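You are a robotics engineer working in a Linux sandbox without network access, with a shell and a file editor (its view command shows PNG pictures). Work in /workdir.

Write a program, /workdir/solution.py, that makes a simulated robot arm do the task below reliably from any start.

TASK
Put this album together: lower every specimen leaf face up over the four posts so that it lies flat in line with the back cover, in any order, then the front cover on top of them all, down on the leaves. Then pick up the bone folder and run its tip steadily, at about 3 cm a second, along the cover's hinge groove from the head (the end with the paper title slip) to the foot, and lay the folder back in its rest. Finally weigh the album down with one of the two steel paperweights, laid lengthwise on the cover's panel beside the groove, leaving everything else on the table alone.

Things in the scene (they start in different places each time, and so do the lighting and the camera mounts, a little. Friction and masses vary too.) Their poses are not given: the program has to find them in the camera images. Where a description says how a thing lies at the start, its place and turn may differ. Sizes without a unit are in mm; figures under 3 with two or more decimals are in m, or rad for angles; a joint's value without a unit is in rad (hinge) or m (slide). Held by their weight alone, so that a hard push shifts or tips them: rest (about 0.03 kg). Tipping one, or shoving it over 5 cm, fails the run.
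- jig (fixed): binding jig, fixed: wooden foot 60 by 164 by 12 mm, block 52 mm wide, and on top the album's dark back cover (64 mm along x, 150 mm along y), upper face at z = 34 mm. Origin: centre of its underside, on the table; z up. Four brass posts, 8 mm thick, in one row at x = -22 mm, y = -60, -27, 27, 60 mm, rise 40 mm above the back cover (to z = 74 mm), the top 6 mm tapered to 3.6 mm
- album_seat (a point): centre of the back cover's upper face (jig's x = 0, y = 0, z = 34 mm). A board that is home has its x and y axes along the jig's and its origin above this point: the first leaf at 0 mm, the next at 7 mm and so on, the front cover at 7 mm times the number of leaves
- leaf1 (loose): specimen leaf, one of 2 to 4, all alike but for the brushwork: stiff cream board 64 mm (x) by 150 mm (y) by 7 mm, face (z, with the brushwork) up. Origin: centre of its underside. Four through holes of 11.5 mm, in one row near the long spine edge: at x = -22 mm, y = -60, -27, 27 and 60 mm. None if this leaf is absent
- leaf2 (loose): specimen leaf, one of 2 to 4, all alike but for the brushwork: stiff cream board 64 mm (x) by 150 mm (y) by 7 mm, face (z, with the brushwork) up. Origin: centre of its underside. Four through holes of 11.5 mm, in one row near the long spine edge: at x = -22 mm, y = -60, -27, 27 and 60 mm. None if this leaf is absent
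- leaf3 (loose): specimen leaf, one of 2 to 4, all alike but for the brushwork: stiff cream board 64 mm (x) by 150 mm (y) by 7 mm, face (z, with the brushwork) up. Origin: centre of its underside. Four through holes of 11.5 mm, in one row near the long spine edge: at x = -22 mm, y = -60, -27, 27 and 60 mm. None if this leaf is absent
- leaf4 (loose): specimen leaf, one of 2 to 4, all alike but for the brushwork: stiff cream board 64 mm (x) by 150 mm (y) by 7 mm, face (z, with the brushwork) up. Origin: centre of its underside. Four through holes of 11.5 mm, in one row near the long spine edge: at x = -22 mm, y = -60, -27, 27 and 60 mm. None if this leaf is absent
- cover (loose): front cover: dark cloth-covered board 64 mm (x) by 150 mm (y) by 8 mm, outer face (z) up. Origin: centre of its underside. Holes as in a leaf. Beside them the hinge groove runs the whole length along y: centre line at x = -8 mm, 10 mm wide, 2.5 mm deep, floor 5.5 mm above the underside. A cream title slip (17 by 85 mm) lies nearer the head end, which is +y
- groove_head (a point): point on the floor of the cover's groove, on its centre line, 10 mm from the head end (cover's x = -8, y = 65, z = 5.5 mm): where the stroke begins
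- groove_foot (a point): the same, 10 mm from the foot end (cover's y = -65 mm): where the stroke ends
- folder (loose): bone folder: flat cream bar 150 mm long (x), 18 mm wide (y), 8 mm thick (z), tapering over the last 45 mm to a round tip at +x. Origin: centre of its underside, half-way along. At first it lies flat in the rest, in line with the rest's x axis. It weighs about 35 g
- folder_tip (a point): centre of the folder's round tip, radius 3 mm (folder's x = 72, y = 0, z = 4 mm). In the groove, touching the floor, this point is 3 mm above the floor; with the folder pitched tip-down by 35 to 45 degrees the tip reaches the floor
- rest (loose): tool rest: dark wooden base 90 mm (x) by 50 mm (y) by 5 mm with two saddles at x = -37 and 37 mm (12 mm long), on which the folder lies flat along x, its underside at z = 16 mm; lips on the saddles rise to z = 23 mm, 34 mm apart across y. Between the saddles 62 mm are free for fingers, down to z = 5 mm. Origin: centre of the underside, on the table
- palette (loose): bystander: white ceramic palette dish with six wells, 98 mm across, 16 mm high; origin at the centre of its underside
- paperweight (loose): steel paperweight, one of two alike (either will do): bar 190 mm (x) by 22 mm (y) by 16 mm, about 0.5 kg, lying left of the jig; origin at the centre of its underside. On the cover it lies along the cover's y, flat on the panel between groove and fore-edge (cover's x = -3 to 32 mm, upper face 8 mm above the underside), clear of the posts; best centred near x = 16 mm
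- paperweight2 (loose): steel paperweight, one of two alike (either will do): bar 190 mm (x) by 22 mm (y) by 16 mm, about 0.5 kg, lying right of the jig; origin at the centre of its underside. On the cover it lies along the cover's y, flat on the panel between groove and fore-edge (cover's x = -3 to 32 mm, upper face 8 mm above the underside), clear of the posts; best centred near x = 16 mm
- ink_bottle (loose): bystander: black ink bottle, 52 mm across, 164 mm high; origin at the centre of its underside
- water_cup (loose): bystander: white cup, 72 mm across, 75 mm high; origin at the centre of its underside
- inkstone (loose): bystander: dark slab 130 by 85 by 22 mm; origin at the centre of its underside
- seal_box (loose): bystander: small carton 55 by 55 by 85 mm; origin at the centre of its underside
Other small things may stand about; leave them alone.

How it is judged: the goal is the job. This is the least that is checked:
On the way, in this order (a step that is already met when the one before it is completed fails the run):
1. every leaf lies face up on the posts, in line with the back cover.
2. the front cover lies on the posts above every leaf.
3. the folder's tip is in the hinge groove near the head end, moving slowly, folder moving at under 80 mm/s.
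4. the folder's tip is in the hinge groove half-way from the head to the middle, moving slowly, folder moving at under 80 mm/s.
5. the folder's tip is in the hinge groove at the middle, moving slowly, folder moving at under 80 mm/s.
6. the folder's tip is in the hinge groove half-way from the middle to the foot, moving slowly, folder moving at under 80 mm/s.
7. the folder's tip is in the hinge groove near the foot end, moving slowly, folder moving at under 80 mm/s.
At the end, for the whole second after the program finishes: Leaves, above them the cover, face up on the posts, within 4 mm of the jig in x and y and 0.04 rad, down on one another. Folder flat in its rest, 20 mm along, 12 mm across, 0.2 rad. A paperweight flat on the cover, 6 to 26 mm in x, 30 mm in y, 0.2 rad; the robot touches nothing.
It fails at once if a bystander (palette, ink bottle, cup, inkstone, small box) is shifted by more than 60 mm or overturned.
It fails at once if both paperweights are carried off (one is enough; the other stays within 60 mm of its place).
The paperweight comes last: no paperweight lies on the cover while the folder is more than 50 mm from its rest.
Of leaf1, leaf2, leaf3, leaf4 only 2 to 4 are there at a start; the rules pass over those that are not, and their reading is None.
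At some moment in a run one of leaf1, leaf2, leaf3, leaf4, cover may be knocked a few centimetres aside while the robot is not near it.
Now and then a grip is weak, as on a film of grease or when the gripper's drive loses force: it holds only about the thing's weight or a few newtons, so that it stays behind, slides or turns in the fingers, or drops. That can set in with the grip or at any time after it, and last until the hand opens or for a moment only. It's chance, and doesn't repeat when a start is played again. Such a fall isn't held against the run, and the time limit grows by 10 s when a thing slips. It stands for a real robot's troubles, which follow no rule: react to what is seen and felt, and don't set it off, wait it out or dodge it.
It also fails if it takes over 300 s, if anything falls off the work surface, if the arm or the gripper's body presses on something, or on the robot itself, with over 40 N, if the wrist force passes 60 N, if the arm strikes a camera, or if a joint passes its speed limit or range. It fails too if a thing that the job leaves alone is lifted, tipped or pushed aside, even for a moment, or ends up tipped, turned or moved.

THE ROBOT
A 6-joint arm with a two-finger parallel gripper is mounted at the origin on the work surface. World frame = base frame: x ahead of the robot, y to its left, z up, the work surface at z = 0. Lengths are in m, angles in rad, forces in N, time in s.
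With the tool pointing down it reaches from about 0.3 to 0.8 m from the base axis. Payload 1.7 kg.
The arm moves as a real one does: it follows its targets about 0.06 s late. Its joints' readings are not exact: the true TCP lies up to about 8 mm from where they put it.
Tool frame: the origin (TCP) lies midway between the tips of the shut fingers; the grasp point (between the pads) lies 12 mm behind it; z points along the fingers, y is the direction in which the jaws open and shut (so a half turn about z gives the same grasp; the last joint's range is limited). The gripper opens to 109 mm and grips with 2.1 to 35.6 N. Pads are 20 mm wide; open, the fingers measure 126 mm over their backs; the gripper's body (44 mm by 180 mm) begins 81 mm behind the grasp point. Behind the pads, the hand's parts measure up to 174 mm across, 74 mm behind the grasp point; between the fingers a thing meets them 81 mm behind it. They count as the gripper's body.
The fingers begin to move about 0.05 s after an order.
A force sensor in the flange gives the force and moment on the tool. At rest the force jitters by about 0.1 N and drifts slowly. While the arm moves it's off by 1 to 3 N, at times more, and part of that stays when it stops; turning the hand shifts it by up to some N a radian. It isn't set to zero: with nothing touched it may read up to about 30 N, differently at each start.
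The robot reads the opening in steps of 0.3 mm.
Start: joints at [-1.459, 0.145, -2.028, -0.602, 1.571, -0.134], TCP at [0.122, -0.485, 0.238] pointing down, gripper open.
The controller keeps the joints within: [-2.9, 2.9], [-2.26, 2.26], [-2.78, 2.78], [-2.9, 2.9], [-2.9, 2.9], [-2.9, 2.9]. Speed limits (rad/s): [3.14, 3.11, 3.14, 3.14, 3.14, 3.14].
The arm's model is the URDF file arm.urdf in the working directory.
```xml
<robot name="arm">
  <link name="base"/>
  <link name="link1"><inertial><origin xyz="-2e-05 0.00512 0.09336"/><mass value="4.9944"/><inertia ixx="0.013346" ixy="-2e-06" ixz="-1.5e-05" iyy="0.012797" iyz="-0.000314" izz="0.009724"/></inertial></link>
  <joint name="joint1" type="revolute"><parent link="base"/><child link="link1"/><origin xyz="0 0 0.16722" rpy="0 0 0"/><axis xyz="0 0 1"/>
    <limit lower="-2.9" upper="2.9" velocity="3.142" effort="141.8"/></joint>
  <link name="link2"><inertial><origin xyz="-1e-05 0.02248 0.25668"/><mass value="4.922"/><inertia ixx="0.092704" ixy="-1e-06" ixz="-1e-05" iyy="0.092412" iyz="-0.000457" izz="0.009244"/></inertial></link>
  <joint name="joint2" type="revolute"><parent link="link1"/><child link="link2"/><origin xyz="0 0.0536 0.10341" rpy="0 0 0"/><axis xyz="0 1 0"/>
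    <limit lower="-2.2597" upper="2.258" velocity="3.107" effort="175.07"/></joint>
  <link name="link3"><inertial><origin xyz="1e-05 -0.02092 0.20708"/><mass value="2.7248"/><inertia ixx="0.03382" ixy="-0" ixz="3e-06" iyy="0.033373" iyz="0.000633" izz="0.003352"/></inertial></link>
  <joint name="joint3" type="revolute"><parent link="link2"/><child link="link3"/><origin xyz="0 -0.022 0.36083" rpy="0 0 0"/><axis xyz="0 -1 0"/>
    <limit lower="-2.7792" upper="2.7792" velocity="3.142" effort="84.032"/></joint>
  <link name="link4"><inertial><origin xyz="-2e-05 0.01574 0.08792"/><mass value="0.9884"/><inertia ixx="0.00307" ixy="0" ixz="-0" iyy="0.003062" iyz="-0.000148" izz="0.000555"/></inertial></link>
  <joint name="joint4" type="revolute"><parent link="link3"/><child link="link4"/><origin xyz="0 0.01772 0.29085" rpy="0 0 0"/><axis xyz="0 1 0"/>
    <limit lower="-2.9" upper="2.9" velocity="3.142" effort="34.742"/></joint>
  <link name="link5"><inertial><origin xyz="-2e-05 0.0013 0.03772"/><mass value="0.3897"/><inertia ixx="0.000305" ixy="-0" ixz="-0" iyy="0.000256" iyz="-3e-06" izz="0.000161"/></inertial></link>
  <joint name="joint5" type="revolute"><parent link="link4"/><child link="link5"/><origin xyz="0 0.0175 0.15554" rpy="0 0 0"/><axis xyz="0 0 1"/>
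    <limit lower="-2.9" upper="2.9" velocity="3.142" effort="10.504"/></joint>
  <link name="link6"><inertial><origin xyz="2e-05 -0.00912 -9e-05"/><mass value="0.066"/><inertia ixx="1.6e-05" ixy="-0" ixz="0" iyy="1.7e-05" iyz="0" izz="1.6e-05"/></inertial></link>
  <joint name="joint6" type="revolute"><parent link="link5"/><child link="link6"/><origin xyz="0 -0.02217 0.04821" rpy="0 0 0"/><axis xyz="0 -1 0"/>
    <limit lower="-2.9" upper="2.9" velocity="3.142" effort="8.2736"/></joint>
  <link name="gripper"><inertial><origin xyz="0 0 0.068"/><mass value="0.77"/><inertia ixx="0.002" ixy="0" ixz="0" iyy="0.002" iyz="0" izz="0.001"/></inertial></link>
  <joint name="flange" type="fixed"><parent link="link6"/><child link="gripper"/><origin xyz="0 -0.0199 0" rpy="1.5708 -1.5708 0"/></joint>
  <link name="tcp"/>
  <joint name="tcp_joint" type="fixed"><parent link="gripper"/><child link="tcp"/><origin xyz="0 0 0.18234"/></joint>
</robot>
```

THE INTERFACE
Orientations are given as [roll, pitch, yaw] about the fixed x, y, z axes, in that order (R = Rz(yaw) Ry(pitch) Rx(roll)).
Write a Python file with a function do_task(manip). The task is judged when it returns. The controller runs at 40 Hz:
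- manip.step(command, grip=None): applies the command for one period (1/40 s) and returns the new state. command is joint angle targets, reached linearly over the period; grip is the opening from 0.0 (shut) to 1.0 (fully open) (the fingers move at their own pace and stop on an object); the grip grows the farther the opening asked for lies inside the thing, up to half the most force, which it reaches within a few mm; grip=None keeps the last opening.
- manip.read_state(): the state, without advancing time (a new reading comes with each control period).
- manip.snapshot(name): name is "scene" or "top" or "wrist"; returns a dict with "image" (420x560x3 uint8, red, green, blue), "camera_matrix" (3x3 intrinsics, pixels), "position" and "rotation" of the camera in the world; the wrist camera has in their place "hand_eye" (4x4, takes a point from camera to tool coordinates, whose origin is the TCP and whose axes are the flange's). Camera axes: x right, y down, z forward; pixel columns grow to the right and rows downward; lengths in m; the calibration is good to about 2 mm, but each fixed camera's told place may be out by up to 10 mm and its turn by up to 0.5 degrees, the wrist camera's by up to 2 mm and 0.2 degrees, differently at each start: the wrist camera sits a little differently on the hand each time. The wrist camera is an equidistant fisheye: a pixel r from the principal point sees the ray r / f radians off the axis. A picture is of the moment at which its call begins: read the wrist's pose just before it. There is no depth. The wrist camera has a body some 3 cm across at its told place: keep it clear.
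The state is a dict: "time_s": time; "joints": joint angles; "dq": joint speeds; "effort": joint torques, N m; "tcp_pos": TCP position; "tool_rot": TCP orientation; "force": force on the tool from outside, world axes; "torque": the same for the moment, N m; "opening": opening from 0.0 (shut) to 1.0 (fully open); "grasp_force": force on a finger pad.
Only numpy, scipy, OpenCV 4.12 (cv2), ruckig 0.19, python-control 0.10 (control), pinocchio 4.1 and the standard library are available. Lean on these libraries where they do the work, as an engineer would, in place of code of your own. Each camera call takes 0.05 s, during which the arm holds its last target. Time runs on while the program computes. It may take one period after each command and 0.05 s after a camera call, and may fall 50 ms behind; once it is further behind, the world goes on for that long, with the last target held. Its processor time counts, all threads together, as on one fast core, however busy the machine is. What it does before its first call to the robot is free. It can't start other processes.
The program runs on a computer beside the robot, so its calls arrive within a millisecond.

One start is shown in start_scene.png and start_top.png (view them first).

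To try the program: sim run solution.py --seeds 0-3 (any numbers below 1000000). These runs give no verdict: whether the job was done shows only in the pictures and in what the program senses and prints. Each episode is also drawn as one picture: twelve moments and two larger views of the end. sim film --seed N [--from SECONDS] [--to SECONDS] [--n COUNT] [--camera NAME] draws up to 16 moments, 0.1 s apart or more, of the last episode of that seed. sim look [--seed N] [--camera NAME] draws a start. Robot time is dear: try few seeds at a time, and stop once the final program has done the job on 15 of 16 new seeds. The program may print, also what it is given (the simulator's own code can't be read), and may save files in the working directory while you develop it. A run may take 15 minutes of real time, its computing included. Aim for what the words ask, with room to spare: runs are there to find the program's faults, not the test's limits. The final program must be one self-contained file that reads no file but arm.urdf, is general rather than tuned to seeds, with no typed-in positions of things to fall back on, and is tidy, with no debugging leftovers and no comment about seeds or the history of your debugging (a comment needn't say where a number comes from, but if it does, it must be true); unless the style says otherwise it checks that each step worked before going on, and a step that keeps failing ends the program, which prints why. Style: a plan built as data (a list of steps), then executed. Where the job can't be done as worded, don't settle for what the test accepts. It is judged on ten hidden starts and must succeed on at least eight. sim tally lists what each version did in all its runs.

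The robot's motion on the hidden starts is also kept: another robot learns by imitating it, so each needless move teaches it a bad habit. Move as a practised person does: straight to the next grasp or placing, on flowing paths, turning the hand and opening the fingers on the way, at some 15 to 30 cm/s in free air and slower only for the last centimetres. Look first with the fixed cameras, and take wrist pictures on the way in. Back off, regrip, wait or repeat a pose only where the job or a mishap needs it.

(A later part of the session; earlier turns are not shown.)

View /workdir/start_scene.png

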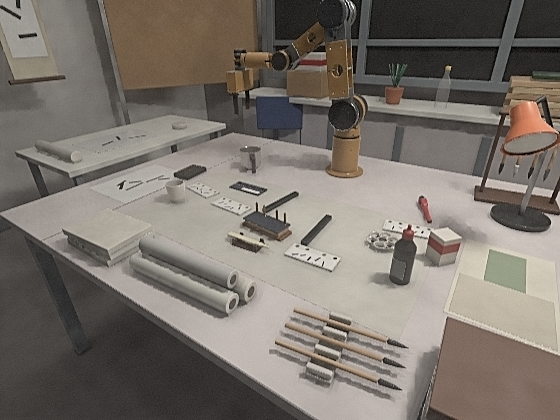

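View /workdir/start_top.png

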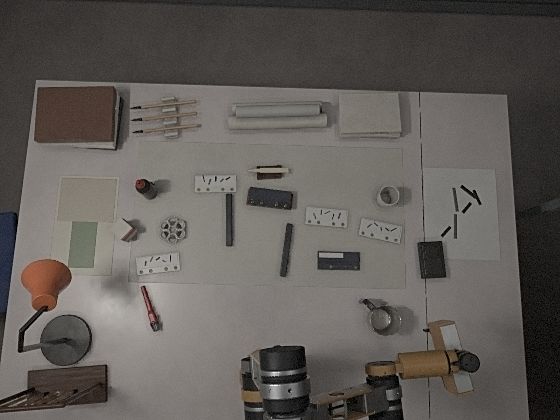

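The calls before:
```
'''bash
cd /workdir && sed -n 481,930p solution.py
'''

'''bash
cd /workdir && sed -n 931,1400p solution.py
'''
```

```text


class Arm:
    """Drives the hand in coordinates x, y, z, roll, pitch, yaw; all angles zero is pointing down."""

    def __init__(self, manip):
        self.manip = manip
        self.model = pin.buildModelFromUrdf("arm.urdf")
        self.data, self.tcp = self.model.createData(), self.model.getFrameId("tcp")
        self.state = manip.read_state()
        self.joints, self.trim = np.array(self.state["joints"]), np.zeros(6)
        self.sent = deque([self.joints] * 4, maxlen=4)
        self.goal, self.glides = self.coordinates(self.tool), []
        self.grip, self.held_width = 1.0, None
        self.recent = deque([self.state], maxlen=10)

    @property
    def tool(self):
        return frame(self.state["tcp_pos"], self.state["tool_rot"])

    @property
    def opening(self):
        return self.state["opening"] * MAX_OPENING

    @property
    def height(self):
        return self.state["tcp_pos"][2]

    def lift(self, samples):
        """Upward force on the hand, averaged over the latest readings."""
        return np.mean([state["force"][2] for state in self.recent][-samples:])

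    def pitch_moment(self, samples):
        """Moment about the jaws' axis, averaged over the latest readings."""
        return np.mean([state["torque"] for state in self.recent][-samples:], axis=0) @ self.tool[:3, 1]

    @staticmethod
    def coordinates(tool):
        """Hand coordinates of a pose, with the yaw that keeps the last joint within half a turn."""
        rpy = pin.rpy.matrixToRpy(tool[:3, :3] * (1, -1, -1))
        bearing = np.arctan2(tool[1, 3], tool[0, 3])
        rpy[2] = bearing + (rpy[2] - bearing + np.pi) % (2 * np.pi) - np.pi
        return np.r_[tool[:3, 3], rpy]

    def solve(self, x, joints):
        rotation = pin.rpy.rpyToMatrix(x[3] + np.pi, x[4], x[5])
        for _ in range(3):
            jacobian = pin.computeFrameJacobian(self.model, self.data, joints, self.tcp, pin.LOCAL_WORLD_ALIGNED)
            now = pin.updateFramePlacement(self.model, self.data, self.tcp)
            error = np.r_[x[:3] - now.translation, pin.log3(rotation @ now.rotation.T)]
            joints = joints + jacobian.T @ np.linalg.solve(jacobian @ jacobian.T + 1e-6 * np.eye(6), error)
        return joints

    def can_reach(self, tool, margin):
        joints = self.joints
        for x in np.linspace(self.goal - self.left(), self.coordinates(tool), 10):
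            joints = self.solve(x, joints)
        return np.all(np.abs(joints) < JOINT_LIMITS - margin) and np.allclose(self.solve(x, joints), joints, atol=1e-3)

    def left(self):
        """What remains of the moves under way."""
        return sum((glide.left() for glide in self.glides), np.zeros(6))

    def to_go(self, axes=XY + Z + TURN):
        """Length of the remaining way; a turn counts as the way of a point 8 cm from the TCP."""
        return np.linalg.norm((self.left() * (1, 1, 1, 0.08, 0.08, 0.08))[axes])

    def move_by(self, delta, speed=FAST):
        self.goal = self.goal + delta
        self.glides.append(Glide(np.array(delta, float), speed))

    def move(self, tool, axes=XY + Z + TURN, speed=FAST):
        """Start a move to a pose, along the given axes only, on top of the moves under way."""
        delta = np.zeros(6)
        delta[axes] = (self.coordinates(tool) - self.goal)[axes]
        self.move_by(delta, speed)

    def move_to_height(self, z, speed=FAST):
        self.move_by([0, 0, z - self.goal[2], 0, 0, 0], speed)

    def halt(self):
        """Drop the moves under way and stay at the height reached."""
        self.goal, self.glides = self.goal - self.left(), []
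        self.goal[2] = self.height

    def brake(self):
        """Drop the moves under way and coast to rest."""
        before = self.left()
        for glide in self.glides:
            glide.time += DT
        velocity = before - self.left()
        self.goal, self.glides = self.goal - before, []
        for share in np.linspace(1, 0, 2 + int(np.linalg.norm(velocity[:3]) / 0.001))[1:]:
            self.goal = self.goal + share * velocity
            self.tick()

    def open_to(self, width):
        self.grip = float(np.clip(width / MAX_OPENING, 0, 1))

    def tick(self):
        """One control period. `trim` works against the joints' friction, which makes them trail."""
        for glide in self.glides:
            glide.time += DT
        self.glides = [glide for glide in self.glides if glide.time < glide.profile.duration]
        step = self.solve(self.goal - self.left(), self.joints) - self.joints
        step /= max(1, np.abs(step).max() / JOINT_STEP)
        self.joints = np.clip(self.joints + step, 0.02 - JOINT_LIMITS, JOINT_LIMITS - 0.02)
        self.sent.append(self.joints)
        self.state = self.manip.step(self.joints + self.trim, self.grip)
        due = 0.2 * self.sent[0] + 0.8 * self.sent[1]
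        self.trim += 0.12 * (1.2 * np.clip(due - self.state["joints"], -0.005, 0.005) - self.trim)
        self.recent.append(self.state)
        if self.held_width and self.opening < self.held_width - 0.005:
            self.held_width = None
            raise Mishap("it slipped from the fingers")

    def snapshot(self, camera):
        """A picture, and the hand's pose in the middle of its exposure."""
        self.state = self.manip.read_state()
        picture = self.manip.snapshot(camera)
        self.sent.extend([self.joints] * 2)
        pin.framesForwardKinematics(self.model, self.data, self.state["joints"] - EXPOSURE_LAG * self.state["dq"])
        return picture, self.data.oMf[self.tcp].homogeneous

    def run(self, until=lambda: False):
        """Go on until the condition holds or all moves are done."""
        while self.glides and not until():
            self.tick()

    def blend(self, seconds):
        """Go on until the moves under way are within `seconds` of their end."""
        self.run(lambda: all(glide.profile.duration - glide.time <= seconds for glide in self.glides))

    def wait(self, seconds, until=lambda: False):
        for _ in range(round(seconds / DT)):
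            if until():
                break
            self.tick()

    def feel_down(self, limit, samples=1):
        """Finish the moves under way, but stop and return True if the hand is pushed up by `limit`."""
        zero, settle = self.lift(10), 3
        while settle:
            settle -= not self.glides
            self.tick()
            if self.lift(samples) - zero > limit:
                self.halt()
                return True
        return False


# ---------------------------------------------------------------- the job

TRAVEL_Z = 0.10             # fingertips of the empty hand on its way
CARRY_Z = POST_TOP + 0.014  # underside of a carried thing
FINGER_Z = 0.0045           # least height of the TCP over what lies below the fingers
STROKE_PITCH, STROKE_SPEED, STROKE_FORCE = np.radians(42), 0.03, 2.0
ATTEMPTS = 5


@dataclass(eq=False)
class Thing:
    shape: Shape
    pose: np.ndarray
    lost: bool = False          # its pose is only where it was last known to be
    support: float = 1.0        # how clearly the top camera showed it
    base: float | None = 0.0    # height above the table at which it lies level; None if it lies anyhow
    views: tuple = ()           # pictures of it lying anyhow

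    @property
    def askew(self):
        return self.base is None


# The hand's pose, the gap beside each finger, the height from which to come down, and whether to creep.
Grasp = namedtuple("Grasp", "tool gap hover careful")


def fingertips(width, gap):
    """Points round the two fingertips, in the tool frame, when they are open for a grasp."""
    return np.array([(x, side * (width / 2 + gap + y), 0)
                     for x in (-0.01, 0, 0.01) for y in (0, 0.0085) for side in (1, -1)])


def between_pads(pose):
    """A thing's pose in the tool frame once the pads have centred it and set it straight."""
    quarter_turns = np.round(yaw_of(pose) / (np.pi / 2))
    pose = frame(rpy=(0, 0, quarter_turns * np.pi / 2 - yaw_of(pose))) @ pose
    pose[1, 3] = 0
    return pose


class Binder:
    def __init__(self, manip):
        self.arm = Arm(manip)
        self.hand_eye = self.calibrate_wrist()
        self.top_error = np.zeros(3)    # what the top camera's findings are out by
        self.table_points = []          # where the wrist camera has seen the table
        self.jig_measured = False
        self.held = self.held_shape = self.in_hand = self.picked_from = None
        self.stacked = []
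        self.find_things()

    # ---- looking

    def calibrate_wrist(self):
        """Correct the wrist camera's told place by where it sees the open fingers."""
        picture, _ = self.arm.snapshot("wrist")
        told = picture["hand_eye"]
        found = fit(View(picture, told, True), FINGERS, np.eye(4), (0.003,) * 3 + (1e-4, 1e-4, 0.002), (7, 5, 3, 2, 2))
        return inv(found.pose) @ told if found.support > 0.7 else told

    def top_view(self):
        picture, _ = self.arm.snapshot("top")
        return View(picture, frame(picture["position"] + self.top_error, picture["rotation"]), False)

    def wrist_view(self):
        picture, tool = self.arm.snapshot("wrist")
        view = View(picture, tool @ self.hand_eye, True)
        view.hide_hand(tool, self.arm.opening)
        return view

    def find_things(self):
        view, taken = self.top_view(), []

        def claim(shape, least, most, needed, height=0.0):
            things = []
            for found in survey(view, shape, height, most + 3):
                free = all(apart(found.pose, pose) > 0.045 for pose in taken)
                if free and found.support > needed and len(things) < most:
                    things.append(Thing(shape, found.pose, support=found.support, base=height))
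                    taken.append(found.pose)
            if len(things) < least:
                raise Hopeless(f"the top camera does not show the {shape.name}")
            return things

        self.leaves = claim(LEAF, 2, 4, 0.65)
        self.cover, = claim(COVER, 1, 1, 0.5)
        self.jig, = claim(JIG, 1, 1, 0.35)
        self.folder, = claim(FOLDER, 1, 1, 0.4, SADDLE_Z)
        self.weights = claim(WEIGHT, 1, 3, 0.5)
        self.rest = Thing(REST, raised(self.folder.pose, -SADDLE_Z))
        self.bottles = find_bottles(view)

    def correct_top(self, seen, expected):
        """Shift the top camera's findings by its error, as the first board seen up close tells it."""
        error = seen[:3, 3] - expected[:3, 3]
        if apart(seen, expected) > 0.03:    # too much for the camera: the board has been knocked
            error[:2] = 0
        self.top_error = self.top_error + error
        for thing in (*self.leaves, self.cover, self.jig, self.folder, self.rest, *self.weights):
            thing.pose = frame(error) @ thing.pose
        self.bottles = [place + error for place in self.bottles]

    def table_z(self, pose):
        """Height of the table under a pose as the arm reads it, from a plane through the points seen."""
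        if not self.table_points:
            return self.top_error[2]
        points = np.array(self.table_points)
        mean = points.mean(0)
        spread = points - mean
        slope = np.linalg.solve(spread[:, :2].T @ spread[:, :2] + 0.05 ** 2 * np.eye(2), spread[:, :2].T @ spread[:, 2])
        return mean[2] + slope @ (pose[:2, 3] - mean[:2])

    def is_another(self, thing, pose):
        """Whether a leaf seen at this pose is one of the other leaves."""
        others = [leaf.pose if leaf in self.stacked else self.level_pose(leaf.pose, 0.0)
                  for leaf in self.leaves if leaf is not thing and thing.shape is LEAF]
        return any(apart(pose, other) < 0.02 and abs(pose[2, 3] - other[2, 3]) < 0.004 for other in others)

    def level_pose(self, pose, base):
        return frame((*pose[:2, 3], self.table_z(pose) + base), (0, 0, yaw_of(pose)))

    def locate(self, view, thing, extent, turn):
        """Fit a thing near where it is expected. Only a board is wide enough to show its height."""
        shape = thing.shape
        if thing.askew:
            return fit(view, shape, thing.pose, ANYHOW[shape.long_axis], (4, 3, 2), thing.views)
        centre = self.level_pose(thing.pose, thing.base)[:3, 3]
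        yaws = yaw_of(thing.pose) + np.arange(-turn, turn + 0.01, 0.1)
        starts = search(view, shape, centre, extent, yaws, 0.003, 4, spacing=0.006)
        spread = ON_TABLE if self.table_points else LYING
        fits = [fit(view, shape, pose, spread) for pose in (*starts, self.level_pose(thing.pose, thing.base))]
        found = max(fits, key=lambda f: f.support - 2 * apart(f.pose, thing.pose) - self.is_another(thing, f.pose))
        if found.support < 0.9:
            found = best([found, fit_around(view, shape, found.pose, spread)])
        return fit(view, shape, found.pose, LYING, (3, 2, 2)) if shape.long_axis else found

    def glance_from_top(self, thing):
        """Follow a board that has been knocked aside, unless the arm hides it."""
        view = self.top_view()
        yaws = yaw_of(thing.pose) + np.arange(-0.9, 0.91, 0.15)
        poses = search(view, thing.shape, thing.pose[:3, 3], 0.07, yaws, 0.004, 2)
        fits = [fit(view, thing.shape, pose, ON_TABLE, (2, 2)) for pose in poses]
        fits = [f for f in fits if f.support > 0.7 and not self.is_another(thing, f.pose)]
        if fits:
            if apart(thing.pose, best(fits).pose) > 0.012: print("   KNOCK", twist(inv(thing.pose) @ best(fits).pose).round(3))
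            thing.pose = best(fits).pose

    def spot_lost(self, thing, needed):
        """Look for a lost thing with the wrist camera, from where the hand is."""
        view, shape, table = self.wrist_view(), thing.shape, self.table_z(thing.pose)
        heights = [0.005] + ([0.03, 0.06] if apart(thing.pose, self.jig.pose) < 0.2 else [])
        others = [weight.pose for weight in self.weights if weight is not thing and shape is WEIGHT]
        fits = [f for f in search_fallen(view, shape, thing.pose[:3, 3], table + np.array(heights))
                if f.support > needed and f.pose[2, 3] > table - 0.012
                and not self.is_another(thing, f.pose) and all(apart(f.pose, pose) > 0.03 for pose in others)]
        print("   spot", [(round(float(f.support), 2), self.arm.coordinates(f.pose @ frame(rpy=(np.pi, 0, 0))).round(3)) for f in fits])
        if not fits:
            return False
        found = best(fits)
        if not self.lies_level(view, thing, found):
            aside = found.pose[:3, 3] + 0.04 * found.pose[:3, 1 - shape.long_axis]
            self.set_off(frame(aside, (np.pi, 0, self.arm.goal[5])), max(found.pose[2, 3] + 0.08, 0.11), POST_TOP)
            self.arm.run()
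            second = self.wrist_view()
            found = fit_leaning(second, shape, found.pose, [view])
            print("   askew", round(found.support, 2), self.arm.coordinates(found.pose @ frame(rpy=(np.pi, 0, 0))).round(3))
            if found.support < 0.5:
                return False
            if not self.lies_level(second, thing, found):
                thing.pose, thing.base, thing.views = found.pose, None, (view, second)
        if shape is LEAF and len(brushwork(view, thing.pose)) < 5:
            raise Hopeless("a leaf has fallen face down, and the hand cannot turn it over")
        thing.lost = False
        return True

    def lies_level(self, view, thing, found):
        """Whether a level pose on the table, rest or cover explains the picture as well; if so, adopt it."""
        shape, bases = thing.shape, [0.0]
        if shape is FOLDER and apart(found.pose, self.rest.pose) < 0.03:
            bases.append(SADDLE_Z)
        if not shape.long_axis and apart(found.pose, self.cover.pose) < 0.06:
            bases.append(self.cover.pose[2, 3] + COVER.size[2] - self.table_z(found.pose))
        for base in bases[::-1]:
            eye, pose = view.pose[:3, 3], self.level_pose(found.pose, base)
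            pose[:3, 3] = eye + (found.pose[:3, 3] - eye) * (pose[2, 3] - eye[2]) / (found.pose[2, 3] - eye[2])
            level = fit_around(view, shape, pose, ON_TABLE)
            print("   level", base, level.support)
            close = not shape.long_axis or shape.shift(level.pose, found.pose) < 0.004
            if close and level.support > found.support - 0.08:
                thing.pose, thing.base = level.pose, base
                return True
        return False

    def look_down_on(self, thing):
        self.set_off(frame(thing.pose[:3, 3], (np.pi, 0, self.arm.goal[5])), 0.16, POST_TOP)
        self.arm.run()
        return self.spot_lost(thing, 0.55)

    def find_lost(self, thing):
        """Find a lost thing: from here, else from higher up, else from the top with the arm aside."""
        self.arm.wait(0.4)      # until it lies still
        if self.spot_lost(thing, 0.8) or self.look_down_on(thing):
            return
        side = -1 if thing.pose[1, 3] > 0 else 1
        self.arm.move(frame((0.3, side * 0.25, 0.22), (np.pi, 0, np.pi / 2)))
        self.arm.run()
        others = [other.pose for other in (*self.leaves, *self.weights)
                  if other is not thing and other.shape is thing.shape]
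        fits = [f for f in survey(self.top_view(), thing.shape, self.table_z(thing.pose), 8)
                if all(apart(f.pose, pose) > 0.04 for pose in others)]
        if fits:
            thing.pose = fits[0].pose
        if not self.look_down_on(thing):
            raise Mishap(f"the {thing.shape.name} cannot be found")

    def check_hold(self, view):
        """See whether the held thing has shifted in the fingers, and return whether it has."""
        shape, tool = self.held_shape, view.pose @ inv(self.hand_eye)
        expected = tool @ self.in_hand
        unmoved = support(view, shape, expected)
        print("   hold", shape.name, round(unmoved, 2))
        if unmoved > 0.7:
            return False
        turned = [tool @ frame(rpy=(0, pitch, 0)) @ self.in_hand for pitch in (0, -0.12, 0.12, -0.3, 0.3)]
        found = best(fit(view, shape, pose, IN_HAND[shape.long_axis]) for pose in turned)
        print("   slip?", round(found.support, 2), (twist(inv(expected) @ found.pose) * 1e3).round(1))
        if found.support > max(0.6, unmoved + 0.25):
            slide, _, _, _, turn, _ = np.abs(twist(inv(expected) @ found.pose))
            if self.held is self.folder and slide < 0.003 and turn < 0.25:
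                return False    # a small turn of the folder moves it along the line of sight
            self.in_hand = inv(tool) @ found.pose
            return True
        if max(unmoved, found.support) < 0.25:
            self.lay_aside()
            raise Mishap(f"the {shape.name} has turned in the fingers")
        return False

    def hide_held(self, view):
        view.hide(apply(view.pose @ inv(self.hand_eye) @ self.in_hand, self.held.shape.corners()))

    # ---- picking up and putting down

    def grasp_pose(self, thing, flip, shift):
        """The hand's pose for a grasp. A thing that lies askew is taken deeper, as the table allows."""
        shape = thing.shape
        depth = FINGER_Z if shape is FOLDER and thing.base != SADDLE_Z else shape.grip_z
        tool = (thing.pose @ frame(rpy=(0, 0, shape.long_axis * np.pi / 2))
                @ frame((shape.grip_shift + shift, 0, depth - 0.003 * thing.askew), (np.pi, 0, flip)))
        if not thing.askew:
            return tool
        lean = np.arcsin(tool[2, 1])
        low_pad = frame((0, -np.sign(lean) * shape.width / 2, 0))
        tool = tool @ low_pad @ frame(rpy=(np.sign(lean) * np.clip(abs(lean) - 0.15, 0, 0.3), 0, 0)) @ inv(low_pad)
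        lowest = apply(tool, fingertips(shape.width, FINGER_GAP))[:, 2].min()
        return tool @ frame((0, 0, -max(0, self.table_z(tool) + FINGER_Z - lowest)))

    def choose_flip(self, thing):
        """Which way round to grasp: with the camera over the posts or the tip, where the arm can."""
        costs = {}
        for flip in (0, np.pi):
            tool = self.grasp_pose(thing, flip, 0)
            if self.arm.can_reach(tool, 0.08):
                turn = abs(self.arm.coordinates(tool)[5] - self.arm.goal[5])
                barred = all(self.near_bottle(self.grasp_pose(thing, flip, shift)) for shift in thing.shape.shifts[:7])
                costs[flip] = (turn if thing.shape is WEIGHT else flip) + 10 * barred
        if not costs:
            raise Hopeless(f"the {thing.shape.name} is out of reach")
        return min(costs, key=costs.get)

    def choose_grasp(self, thing, flip, view=None):
        """The grasp nearest the middle that keeps clear of known things and of clutter in the view."""
        shape, options = thing.shape, []
        crowding = clutter(view, thing.pose, shape, shape.shifts) if view and shape.long_axis else 0 * shape.shifts
        for shift, crowd in zip(shape.shifts, crowding):
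            tool = self.grasp_pose(thing, flip, shift)
            cost = 2.5 * abs(shift) + crowd + 2 * self.near_bottle(tool)
            for gap in (FINGER_GAP, FINGER_GAP / 2):
                rise = self.obstacle_height(thing, apply(tool, fingertips(shape.width, gap)))
                careful = thing.askew or rise > 0 or gap < FINGER_GAP
                options.append((cost + (rise > 0) + 0.3 * (gap < FINGER_GAP),
                                Grasp(tool, gap, max(0.022, rise + 0.012), careful)))
        cost, grasp = min(options, key=lambda option: option[0])
        if cost > 0.03: print("   grasp", round(cost, 2), (inv(thing.pose) @ grasp.tool)[:3, 3].round(3), grasp[1:])
        return grasp

    def obstacle_height(self, thing, tips):
        """By how much the album, the rest or a paperweight stands above fingertips put down on it."""
        boxes = [(self.jig.pose, (0.064, 0.164, self.seat()[2, 3] - self.jig.pose[2, 3]))]
        boxes += [(weight.pose, WEIGHT.size) for weight in self.weights[:2] if weight is not thing]
        if thing.base != SADDLE_Z:
            boxes.append((self.rest.pose, (*REST.size[:2], 0.023)))
        rise = 0.0
        for pose, (length, width, height) in boxes:
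            local = apply(inv(pose), tips)
            inside = np.all(np.abs(local[:, :2]) < np.array([length, width]) / 2 + 0.0015, axis=1)
            rise = np.max(height - local[inside, 2], initial=rise)
        return rise
```

```text
    def near_bottle(self, tool):
        """Whether the wrist camera or the gripper's body would come close to the bottle."""
        for place in self.bottles:
            x, y, _ = apply(inv(tool), place)
            to_camera = np.hypot(x - self.hand_eye[0, 3], y - self.hand_eye[1, 3])
            to_body = np.hypot(max(abs(x) - 0.022, 0), max(abs(y) - 0.09, 0))
            if to_camera < 0.042 or to_body < 0.036:
                return True
        return False

    def set_off(self, tool, height, clear):
        """Rise to `height`, and bend towards the place above `tool` once higher than `clear`."""
        arm = self.arm
        if arm.goal[2] < height:
            arm.move_to_height(height)
        arm.run(lambda: arm.height > clear)
        arm.move(raised(tool, height - tool[2, 3]))

    def approach(self, thing):
        """Bring the open fingers down round a thing, measuring it on the way in."""
        arm, shape = self.arm, thing.shape
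        flip = self.choose_flip(thing)
        grasp = self.choose_grasp(thing, flip)
        if apart(grasp.tool, arm.tool) < 0.025 and abs(arm.coordinates(grasp.tool)[5] - arm.goal[5]) < 0.2:
            self.hover(grasp, shape, 0.022)
            arm.blend(0.1)
        else:
            self.set_off(grasp.tool, max(TRAVEL_Z, grasp.tool[2, 3] + 0.06), min(arm.height + 0.015, POST_TOP - 0.015))
            arm.run(lambda: arm.height > POST_TOP + 0.005)
            arm.open_to(shape.width + 2 * grasp.gap)
            arm.blend(0.1 if grasp.careful or apart(grasp.tool, self.jig.pose) < 0.12 else 0.5)
            self.hover(grasp, shape)
            arm.wait(0.35)
        for look in range(3):
            view = self.wrist_view()
            found = self.locate(view, thing, 0.06, 0.6)
            print("   look", shape.name, round(found.support, 2), (twist(inv(thing.pose) @ found.pose) * 1e3).round(1), round(arm.height, 3))
            if found.support < 0.45 or self.is_another(thing, found.pose):
                thing.lost = True
                raise Mishap(f"the {shape.name} is not where it was expected")
            surprise = shape.shift(found.pose, thing.pose)
            if not self.top_error.any():
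                self.correct_top(found.pose, thing.pose)
            thing.pose = found.pose
            grasp = self.choose_grasp(thing, flip, view)
            if not arm.can_reach(grasp.tool, 0.025):
                raise Mishap(f"the {shape.name} needs the hand the other way round")
            if surprise < 0.035 and (look or shape is not WEIGHT or found.support > 0.7):
                break
            arm.brake()
            self.hover(grasp, shape, 0.03)
            arm.blend(0.1)
        self.hover(grasp, shape)
        self.descend(thing, grasp)

    def hover(self, grasp, shape, extra=0.0):
        self.arm.open_to(shape.width + 2 * grasp.gap)
        self.arm.move(grasp.tool @ frame((0, 0, -grasp.hover - extra)), speed=BRISK)

    def descend(self, thing, grasp):
        """The last centimetres of a grasp. A board is thin, so its height is measured once more."""
        arm, tool = self.arm, grasp.tool
        arm.run(lambda: arm.to_go(XY + TURN) < 0.005 and arm.to_go(Z) < (0.005 if grasp.careful else 0.03))
        if grasp.careful or not thing.shape.long_axis:
            arm.move(tool, speed=SLOW if grasp.careful else GENTLE)
        else:
            arm.move(raised(tool, 0.003), speed=GENTLE)
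            arm.blend(0.1)
            found = fit(self.wrist_view(), thing.shape, thing.pose, CLOSE_UP, (4, 3, 2))
            print("   look2", round(found.support, 2), (twist(inv(thing.pose) @ found.pose) * 1e3).round(1))
            if found.support > 0.45:
                tool = raised(tool, np.clip(found.pose[2, 3] - thing.pose[2, 3], -0.002, 0.003))
                thing.pose = found.pose
            arm.move(tool, Z, GENTLE / 2)
        if arm.feel_down(4 if grasp.careful else 6):
            print("   touched", arm.height - tool[2, 3])
            arm.move_to_height(arm.height + 0.002)
            arm.wait(0.4)
            if arm.height > tool[2, 3] + 0.008:
                thing.lost = True
                raise Mishap(f"a finger met something beside the {thing.shape.name}")

    def close_on(self, thing):
        """Close the fingers on a thing, a second time if the grip feels weak."""
        arm, width, opening = self.arm, thing.shape.width, self.arm.opening
        for last in (False, True):
            arm.open_to(width - 0.010)
            arm.wait(0.5, lambda: arm.state["grasp_force"] > 12)
            arm.wait(0.05)
            found = abs(arm.opening - width) < 0.004
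            if found and (last or arm.state["grasp_force"] > 8):
                return
            print("   reopen", arm.opening, arm.state["grasp_force"])
            arm.open_to(opening)
            arm.wait(0.3)
            if not found:
                thing.lost = True
                raise Mishap(f"the fingers missed the {thing.shape.name}")

    def pick(self, thing):
        """Take a thing in hand, unless it is there already, and measure how it sits."""
        arm, shape = self.arm, thing.shape
        if self.held is thing:
            return
        self.approach(thing)
        self.close_on(thing)
        view = self.wrist_view()
        if shape.long_axis and thing.askew:
            expected = thing.pose
            found = fit_around(view, shape, expected, ANYHOW[1])
        else:
            expected = arm.tool @ between_pads(inv(arm.tool) @ thing.pose)
            found = fit(view, shape, expected, CLOSE_UP if shape.long_axis else ALONG_ONLY, (4, 3, 2))
        print("   inhand", round(found.support, 2), (twist(inv(expected) @ found.pose) * 1e3).round(1), round(arm.opening, 4), round(arm.state["grasp_force"], 1))
        thing.pose = found.pose if found.support > 0.4 else expected
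        if shape.long_axis and not thing.askew:
            self.table_points.append(thing.pose[:3, 3])
        self.held, self.held_shape = thing, as_held(view, shape, thing.pose)
        self.in_hand, self.picked_from = inv(arm.tool) @ thing.pose, arm.tool
        arm.held_width = arm.opening

    def tool_for(self, pose):
        """The hand's pose that puts the held thing at `pose`."""
        return pose @ inv(self.in_hand)

    def carry(self, pose):
        """Lift the held thing and start it on its way to above `pose`, clear of the posts."""
        tool = self.tool_for(raised(pose, CARRY_Z + self.table_z(pose) - pose[2, 3]))
        clear = tool[2, 3] - 0.01 if self.held.askew else min(self.arm.height + 0.015, tool[2, 3] - 0.01)
        self.set_off(tool, tool[2, 3], clear)

    def release(self):
        arm, width = self.arm, self.held.shape.width
        self.held.pose = arm.tool @ self.in_hand
        self.held = arm.held_width = None
        arm.open_to(width + 2 * FINGER_GAP)
        arm.wait(0.6, lambda: arm.opening > width + FINGER_GAP)

    def set_down(self, pose, limit):
        """Lower the held thing to `pose`, or until it bears on something, and let go."""
        arm = self.arm
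        arm.move(self.tool_for(raised(pose, 0.01)), speed=BRISK)
        arm.blend(0.3)
        arm.move(self.tool_for(pose), Z, GENTLE / 2)
        touched = arm.feel_down(limit)
        print("   set down", touched, round(arm.height - self.tool_for(pose)[2, 3], 4))
        self.release()

    def lay_aside(self):
        """Put a badly held thing down where it was picked up, to grasp it anew."""
        arm, thing = self.arm, self.held
        self.set_off(self.picked_from, arm.height + 0.05, arm.height + 0.04)
        arm.run(lambda: arm.to_go() < 0.005)
        arm.move(raised(self.picked_from, 0.002), speed=GENTLE)
        arm.feel_down(8)
        self.release()
        thing.lost = True

    def recover(self):
        """Come to rest after a mishap, and note a thing that has left the hand."""
        arm, thing = self.arm, self.held
        if thing and arm.held_width is None:
            thing.pose, thing.lost, self.held = arm.tool @ self.in_hand, True, None
            arm.open_to(thing.shape.width + 2 * FINGER_GAP)
        arm.brake()

    # ---- steps of the plan

    def seat(self):
        """Where the next board belongs."""
        return self.jig.pose @ frame((0, 0, SEAT_Z + len(self.stacked) * LEAF_THICKNESS))

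    def is_seated(self, board):
        return board.shape.shift(board.pose, self.seat()) < 0.0045

    def stack(self, board):
        """Lower a board over the posts."""
        if board.lost:
            self.find_lost(board)
        elif self.stacked and not self.held and not board.askew:
            self.glance_from_top(board)
        if self.held or not self.is_seated(board):
            self.pick(board)
            self.thread(board)
        self.stacked.append(board)

    def measure_jig(self):
        """Come in from the side, so that the held board leaves the posts in sight, and fit the jig."""
        for aside in (0.038, 0.055, 0.075):
            self.carry(self.seat() @ frame((aside if self.in_hand[1, 0] > 0 else -aside - 0.047, 0, 0)))
            self.arm.blend(0.06)
            view = self.wrist_view()
            self.check_hold(view)
            self.hide_held(view)
            found = self.locate(view, self.jig, 0.05, 0.1)
            print("   jig", round(found.support, 2), (twist(inv(self.jig.pose) @ found.pose) * 1e3).round(1))
            if found.support > 0.45:
                surprise, self.jig.pose = apart(found.pose, self.jig.pose), found.pose
                if surprise < 0.02:
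                    self.jig_measured = True
                    self.table_points.append(found.pose[:3, 3])
                    return
        raise Mishap("the wrist camera does not show the jig")

    def thread(self, board):
        arm, shape = self.arm, self.held_shape
        if self.jig_measured:
            self.carry(self.seat())
            arm.blend(0.3)
            arm.move(self.tool_for(raised(self.seat(), 0.0005)), Z, GENTLE)
            arm.wait(0.15)
            aim = self.check_hold(self.wrist_view())
        else:
            self.measure_jig()
            aim = True
        seat = self.seat()
        if aim:
            if arm.goal[2] < arm.height - 0.005:
                arm.brake()
                self.carry(seat)
            else:
                arm.move(self.tool_for(seat), XY + TURN)
            arm.blend(0.25)
            arm.move(self.tool_for(raised(seat, 0.0005)), Z, GENTLE)
        touched = arm.feel_down(7)
        print("   seat", touched, (twist(inv(seat) @ arm.tool @ self.in_hand) * 1e3).round(1))
        depth = self.jig.pose[2, 3] + POST_TOP - (arm.tool @ self.in_hand)[2, 3]
        if depth < 0.008:
            self.jig_measured = bool(self.stacked)
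            raise Mishap(f"the {shape.name} caught on the posts")
        self.release()
        found = fit(self.wrist_view(), shape, seat, (0.003, 0.003, 0.005, 0.05, 0.02, 0.03), (4, 3, 2))
        print("   placed", round(found.support, 2), (twist(inv(seat) @ found.pose) * 1e3).round(1))
        board.pose = found.pose
        if found.support < 0.5 or not self.is_seated(board):
            board.lost = True
            raise Mishap(f"the {shape.name} does not lie down on the posts")
        self.jig.pose = raised(self.jig.pose, 0.7 * (found.pose[2, 3] - seat[2, 3]))

    def folder_at(self, point):
        """The folder's pose with its tip resting on a point of the cover, leaning towards the foot."""
        tip = frame(point + (0, 0, TIP_RADIUS), (0, STROKE_PITCH, np.pi / 2))
        return self.cover.pose @ tip @ frame(-FOLDER_TIP)

    def crease(self):
        """Draw the folder's tip along the groove, from head to foot, under a light load."""
        arm = self.arm
        if self.held:
            self.put_folder_back()
        if self.folder.lost:
            self.find_lost(self.folder)
        self.pick(self.folder)
        start = self.tool_for(self.folder_at(GROOVE_HEAD))
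        clearance = CARRY_Z + self.table_z(start) - apply(self.cover.pose, GROOVE_HEAD)[2]
        self.set_off(start, start[2, 3] + clearance, arm.height + (0.05 if self.folder.askew else 0.025))
        arm.blend(0.25)
        arm.move(raised(start, 0.005), speed=BRISK)
        arm.blend(0.05)

        view = self.wrist_view()
        if self.check_hold(view):
            raise Mishap("the folder has shifted in the fingers")
        self.hide_held(view)
        found = fit_around(view, COVER, self.cover.pose, CLOSE_UP)
        print("   cover", round(found.support, 2), (twist(inv(self.cover.pose) @ found.pose) * 1e3).round(1))
        if found.support > 0.5:
            self.cover.pose = found.pose
        start = self.tool_for(self.folder_at(GROOVE_HEAD))
        arm.move(start, XY + TURN, GENTLE)
        arm.move(raised(start, -0.007), Z, SLOW)
        arm.wait(0.2)
        self.stroke()

    def stroke(self):
        """Come down on the groove's floor and follow it, sinking or rising to keep the load."""
        arm = self.arm
        free_lift, free_moment = arm.lift(10), arm.pitch_moment(10)
        h = arm.goal[2]
        if not arm.feel_down(STROKE_FORCE, samples=2):
            raise Mishap("the folder's tip did not bear on the groove")
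        print("   groove", round(arm.height - h - 0.007, 4))
        arm.move_by(np.r_[self.cover.pose[:3, :3] @ (GROOVE_FOOT - GROOVE_HEAD), 0, 0, 0], STROKE_SPEED)
        sunk = 0.0
        while arm.glides:
            arm.tick()
            lacking = np.clip(STROKE_FORCE - (arm.lift(2) - free_lift), -4, 2)
            step = np.clip(sunk + 0.00002 * lacking, -0.001, 0.003) - sunk
            sunk += step
            arm.goal[2] -= step
        bears = abs(arm.pitch_moment(3) - free_moment) > 0.08 or arm.lift(6) - free_lift > 0.6 * STROKE_FORCE
        print("   sunk", round(sunk, 4), arm.pitch_moment(3) - free_moment, arm.lift(6) - free_lift)
        if self.check_hold(self.wrist_view()) or not bears:
            raise Mishap("the folder gave way in the fingers during the stroke")

    def in_rest(self):
        offset = twist(inv(self.rest.pose) @ raised(self.folder.pose, -SADDLE_Z))
        return np.all(np.abs(offset) < (0.014, 0.009, 0.005, 0.15, 0.08, 0.14))

    def put_folder_back(self):
        arm, folder = self.arm, self.folder
        if folder.lost:
            self.find_lost(folder)
            if self.in_rest():
                return
        self.pick(folder)
        home = self.tool_for(raised(self.rest.pose, SADDLE_Z))
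        self.set_off(home, max(arm.height + 0.025, TRAVEL_Z), arm.height + (0.04 if folder.askew else 0.008))
        arm.blend(0.5)
        arm.move(raised(home, 0.025), Z, BRISK)
        arm.wait(0.35)
        view = self.wrist_view()
        self.check_hold(view)
        self.hide_held(view)
        found = self.locate(view, self.rest, 0.04, 0.3)
        print("   rest", round(found.support, 2), (twist(inv(self.rest.pose) @ found.pose) * 1e3).round(1))
        if found.support > 0.5:
            self.rest.pose = found.pose
        self.set_down(raised(self.rest.pose, SADDLE_Z), 5)
        found = fit(self.wrist_view(), FOLDER, folder.pose, (0.005, 0.005, 0.0005, 0.002, 0.02, 0.05))
        print("   folder", round(found.support, 2), (twist(inv(folder.pose) @ found.pose) * 1e3).round(1))
        folder.pose, folder.base = found.pose, SADDLE_Z
        if found.support < 0.4 or not self.in_rest():
            folder.lost = True
            raise Mishap("the folder does not lie in its rest")

    def on_panel(self, weight):
        pose = inv(self.cover.pose) @ weight.pose
        offset = np.r_[pose[:3, 3] - PANEL_SPOT, pose[0, 0], tilt_of(pose)]
        return np.all(np.abs(offset) < (0.006, 0.02, 0.007, 0.1, 0.05))

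    def weigh_down(self, weight):
        arm = self.arm
        if weight.lost:
            self.find_lost(weight)
            if self.on_panel(weight):
                return
        self.pick(weight)
        spots = [self.cover.pose @ frame(PANEL_SPOT, (0, 0, side * np.pi / 2)) for side in (1, -1)]
        spot = min(spots, key=lambda s: abs(arm.coordinates(self.tool_for(s))[5] - arm.goal[5]))
        self.carry(spot)
        arm.blend(0.3)
        self.set_down(spot, 10)
        arm.move_to_height(arm.height + 0.06)
        arm.run()
        found = fit_around(self.wrist_view(), WEIGHT_ON_COVER, spot, CLOSE_UP)
        print("   weight", round(found.support, 2), (twist(inv(spot) @ found.pose) * 1e3).round(1))
        weight.pose = found.pose
        if found.support < 0.4 or not self.on_panel(weight):
            weight.lost = True
            raise Mishap("the paperweight does not lie on the cover's panel")

    def make_plan(self):
        """The job as a list of steps: name, action, arguments."""
        leaves = sorted(self.leaves, key=lambda leaf: apart(leaf.pose, self.arm.tool))
        clear = [w for w in self.weights if w.support > self.weights[0].support - 0.12]
        weight = min(clear, key=lambda w: apart(w.pose, self.rest.pose) + apart(w.pose, self.jig.pose))
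        return [*((f"stack leaf {number}", self.stack, [leaf]) for number, leaf in enumerate(leaves, 1)),
                ("stack the cover", self.stack, [self.cover]),
                ("crease the hinge", self.crease, []),
                ("put the folder back", self.put_folder_back, []),
                ("weigh the album down", self.weigh_down, [weight])]

    def execute(self, name, action, arguments):
        """Do one step, again if need be."""
        for attempt in range(ATTEMPTS):
            print(f"{self.arm.state['time_s']:5.1f} s  {name}")
            try:
                if attempt:
                    self.recover()
                action(*arguments)
                return
            except Mishap as mishap:
                print(f"         {mishap}")
        raise Hopeless(f"the step '{name}' failed {ATTEMPTS} times")


def do_task(manip):
    try:
        binder = Binder(manip)
        for step in binder.make_plan():
            binder.execute(*step)
        print("The album is bound.")
    except Hopeless as reason:
        print(f"Stopped: {reason}.")
```

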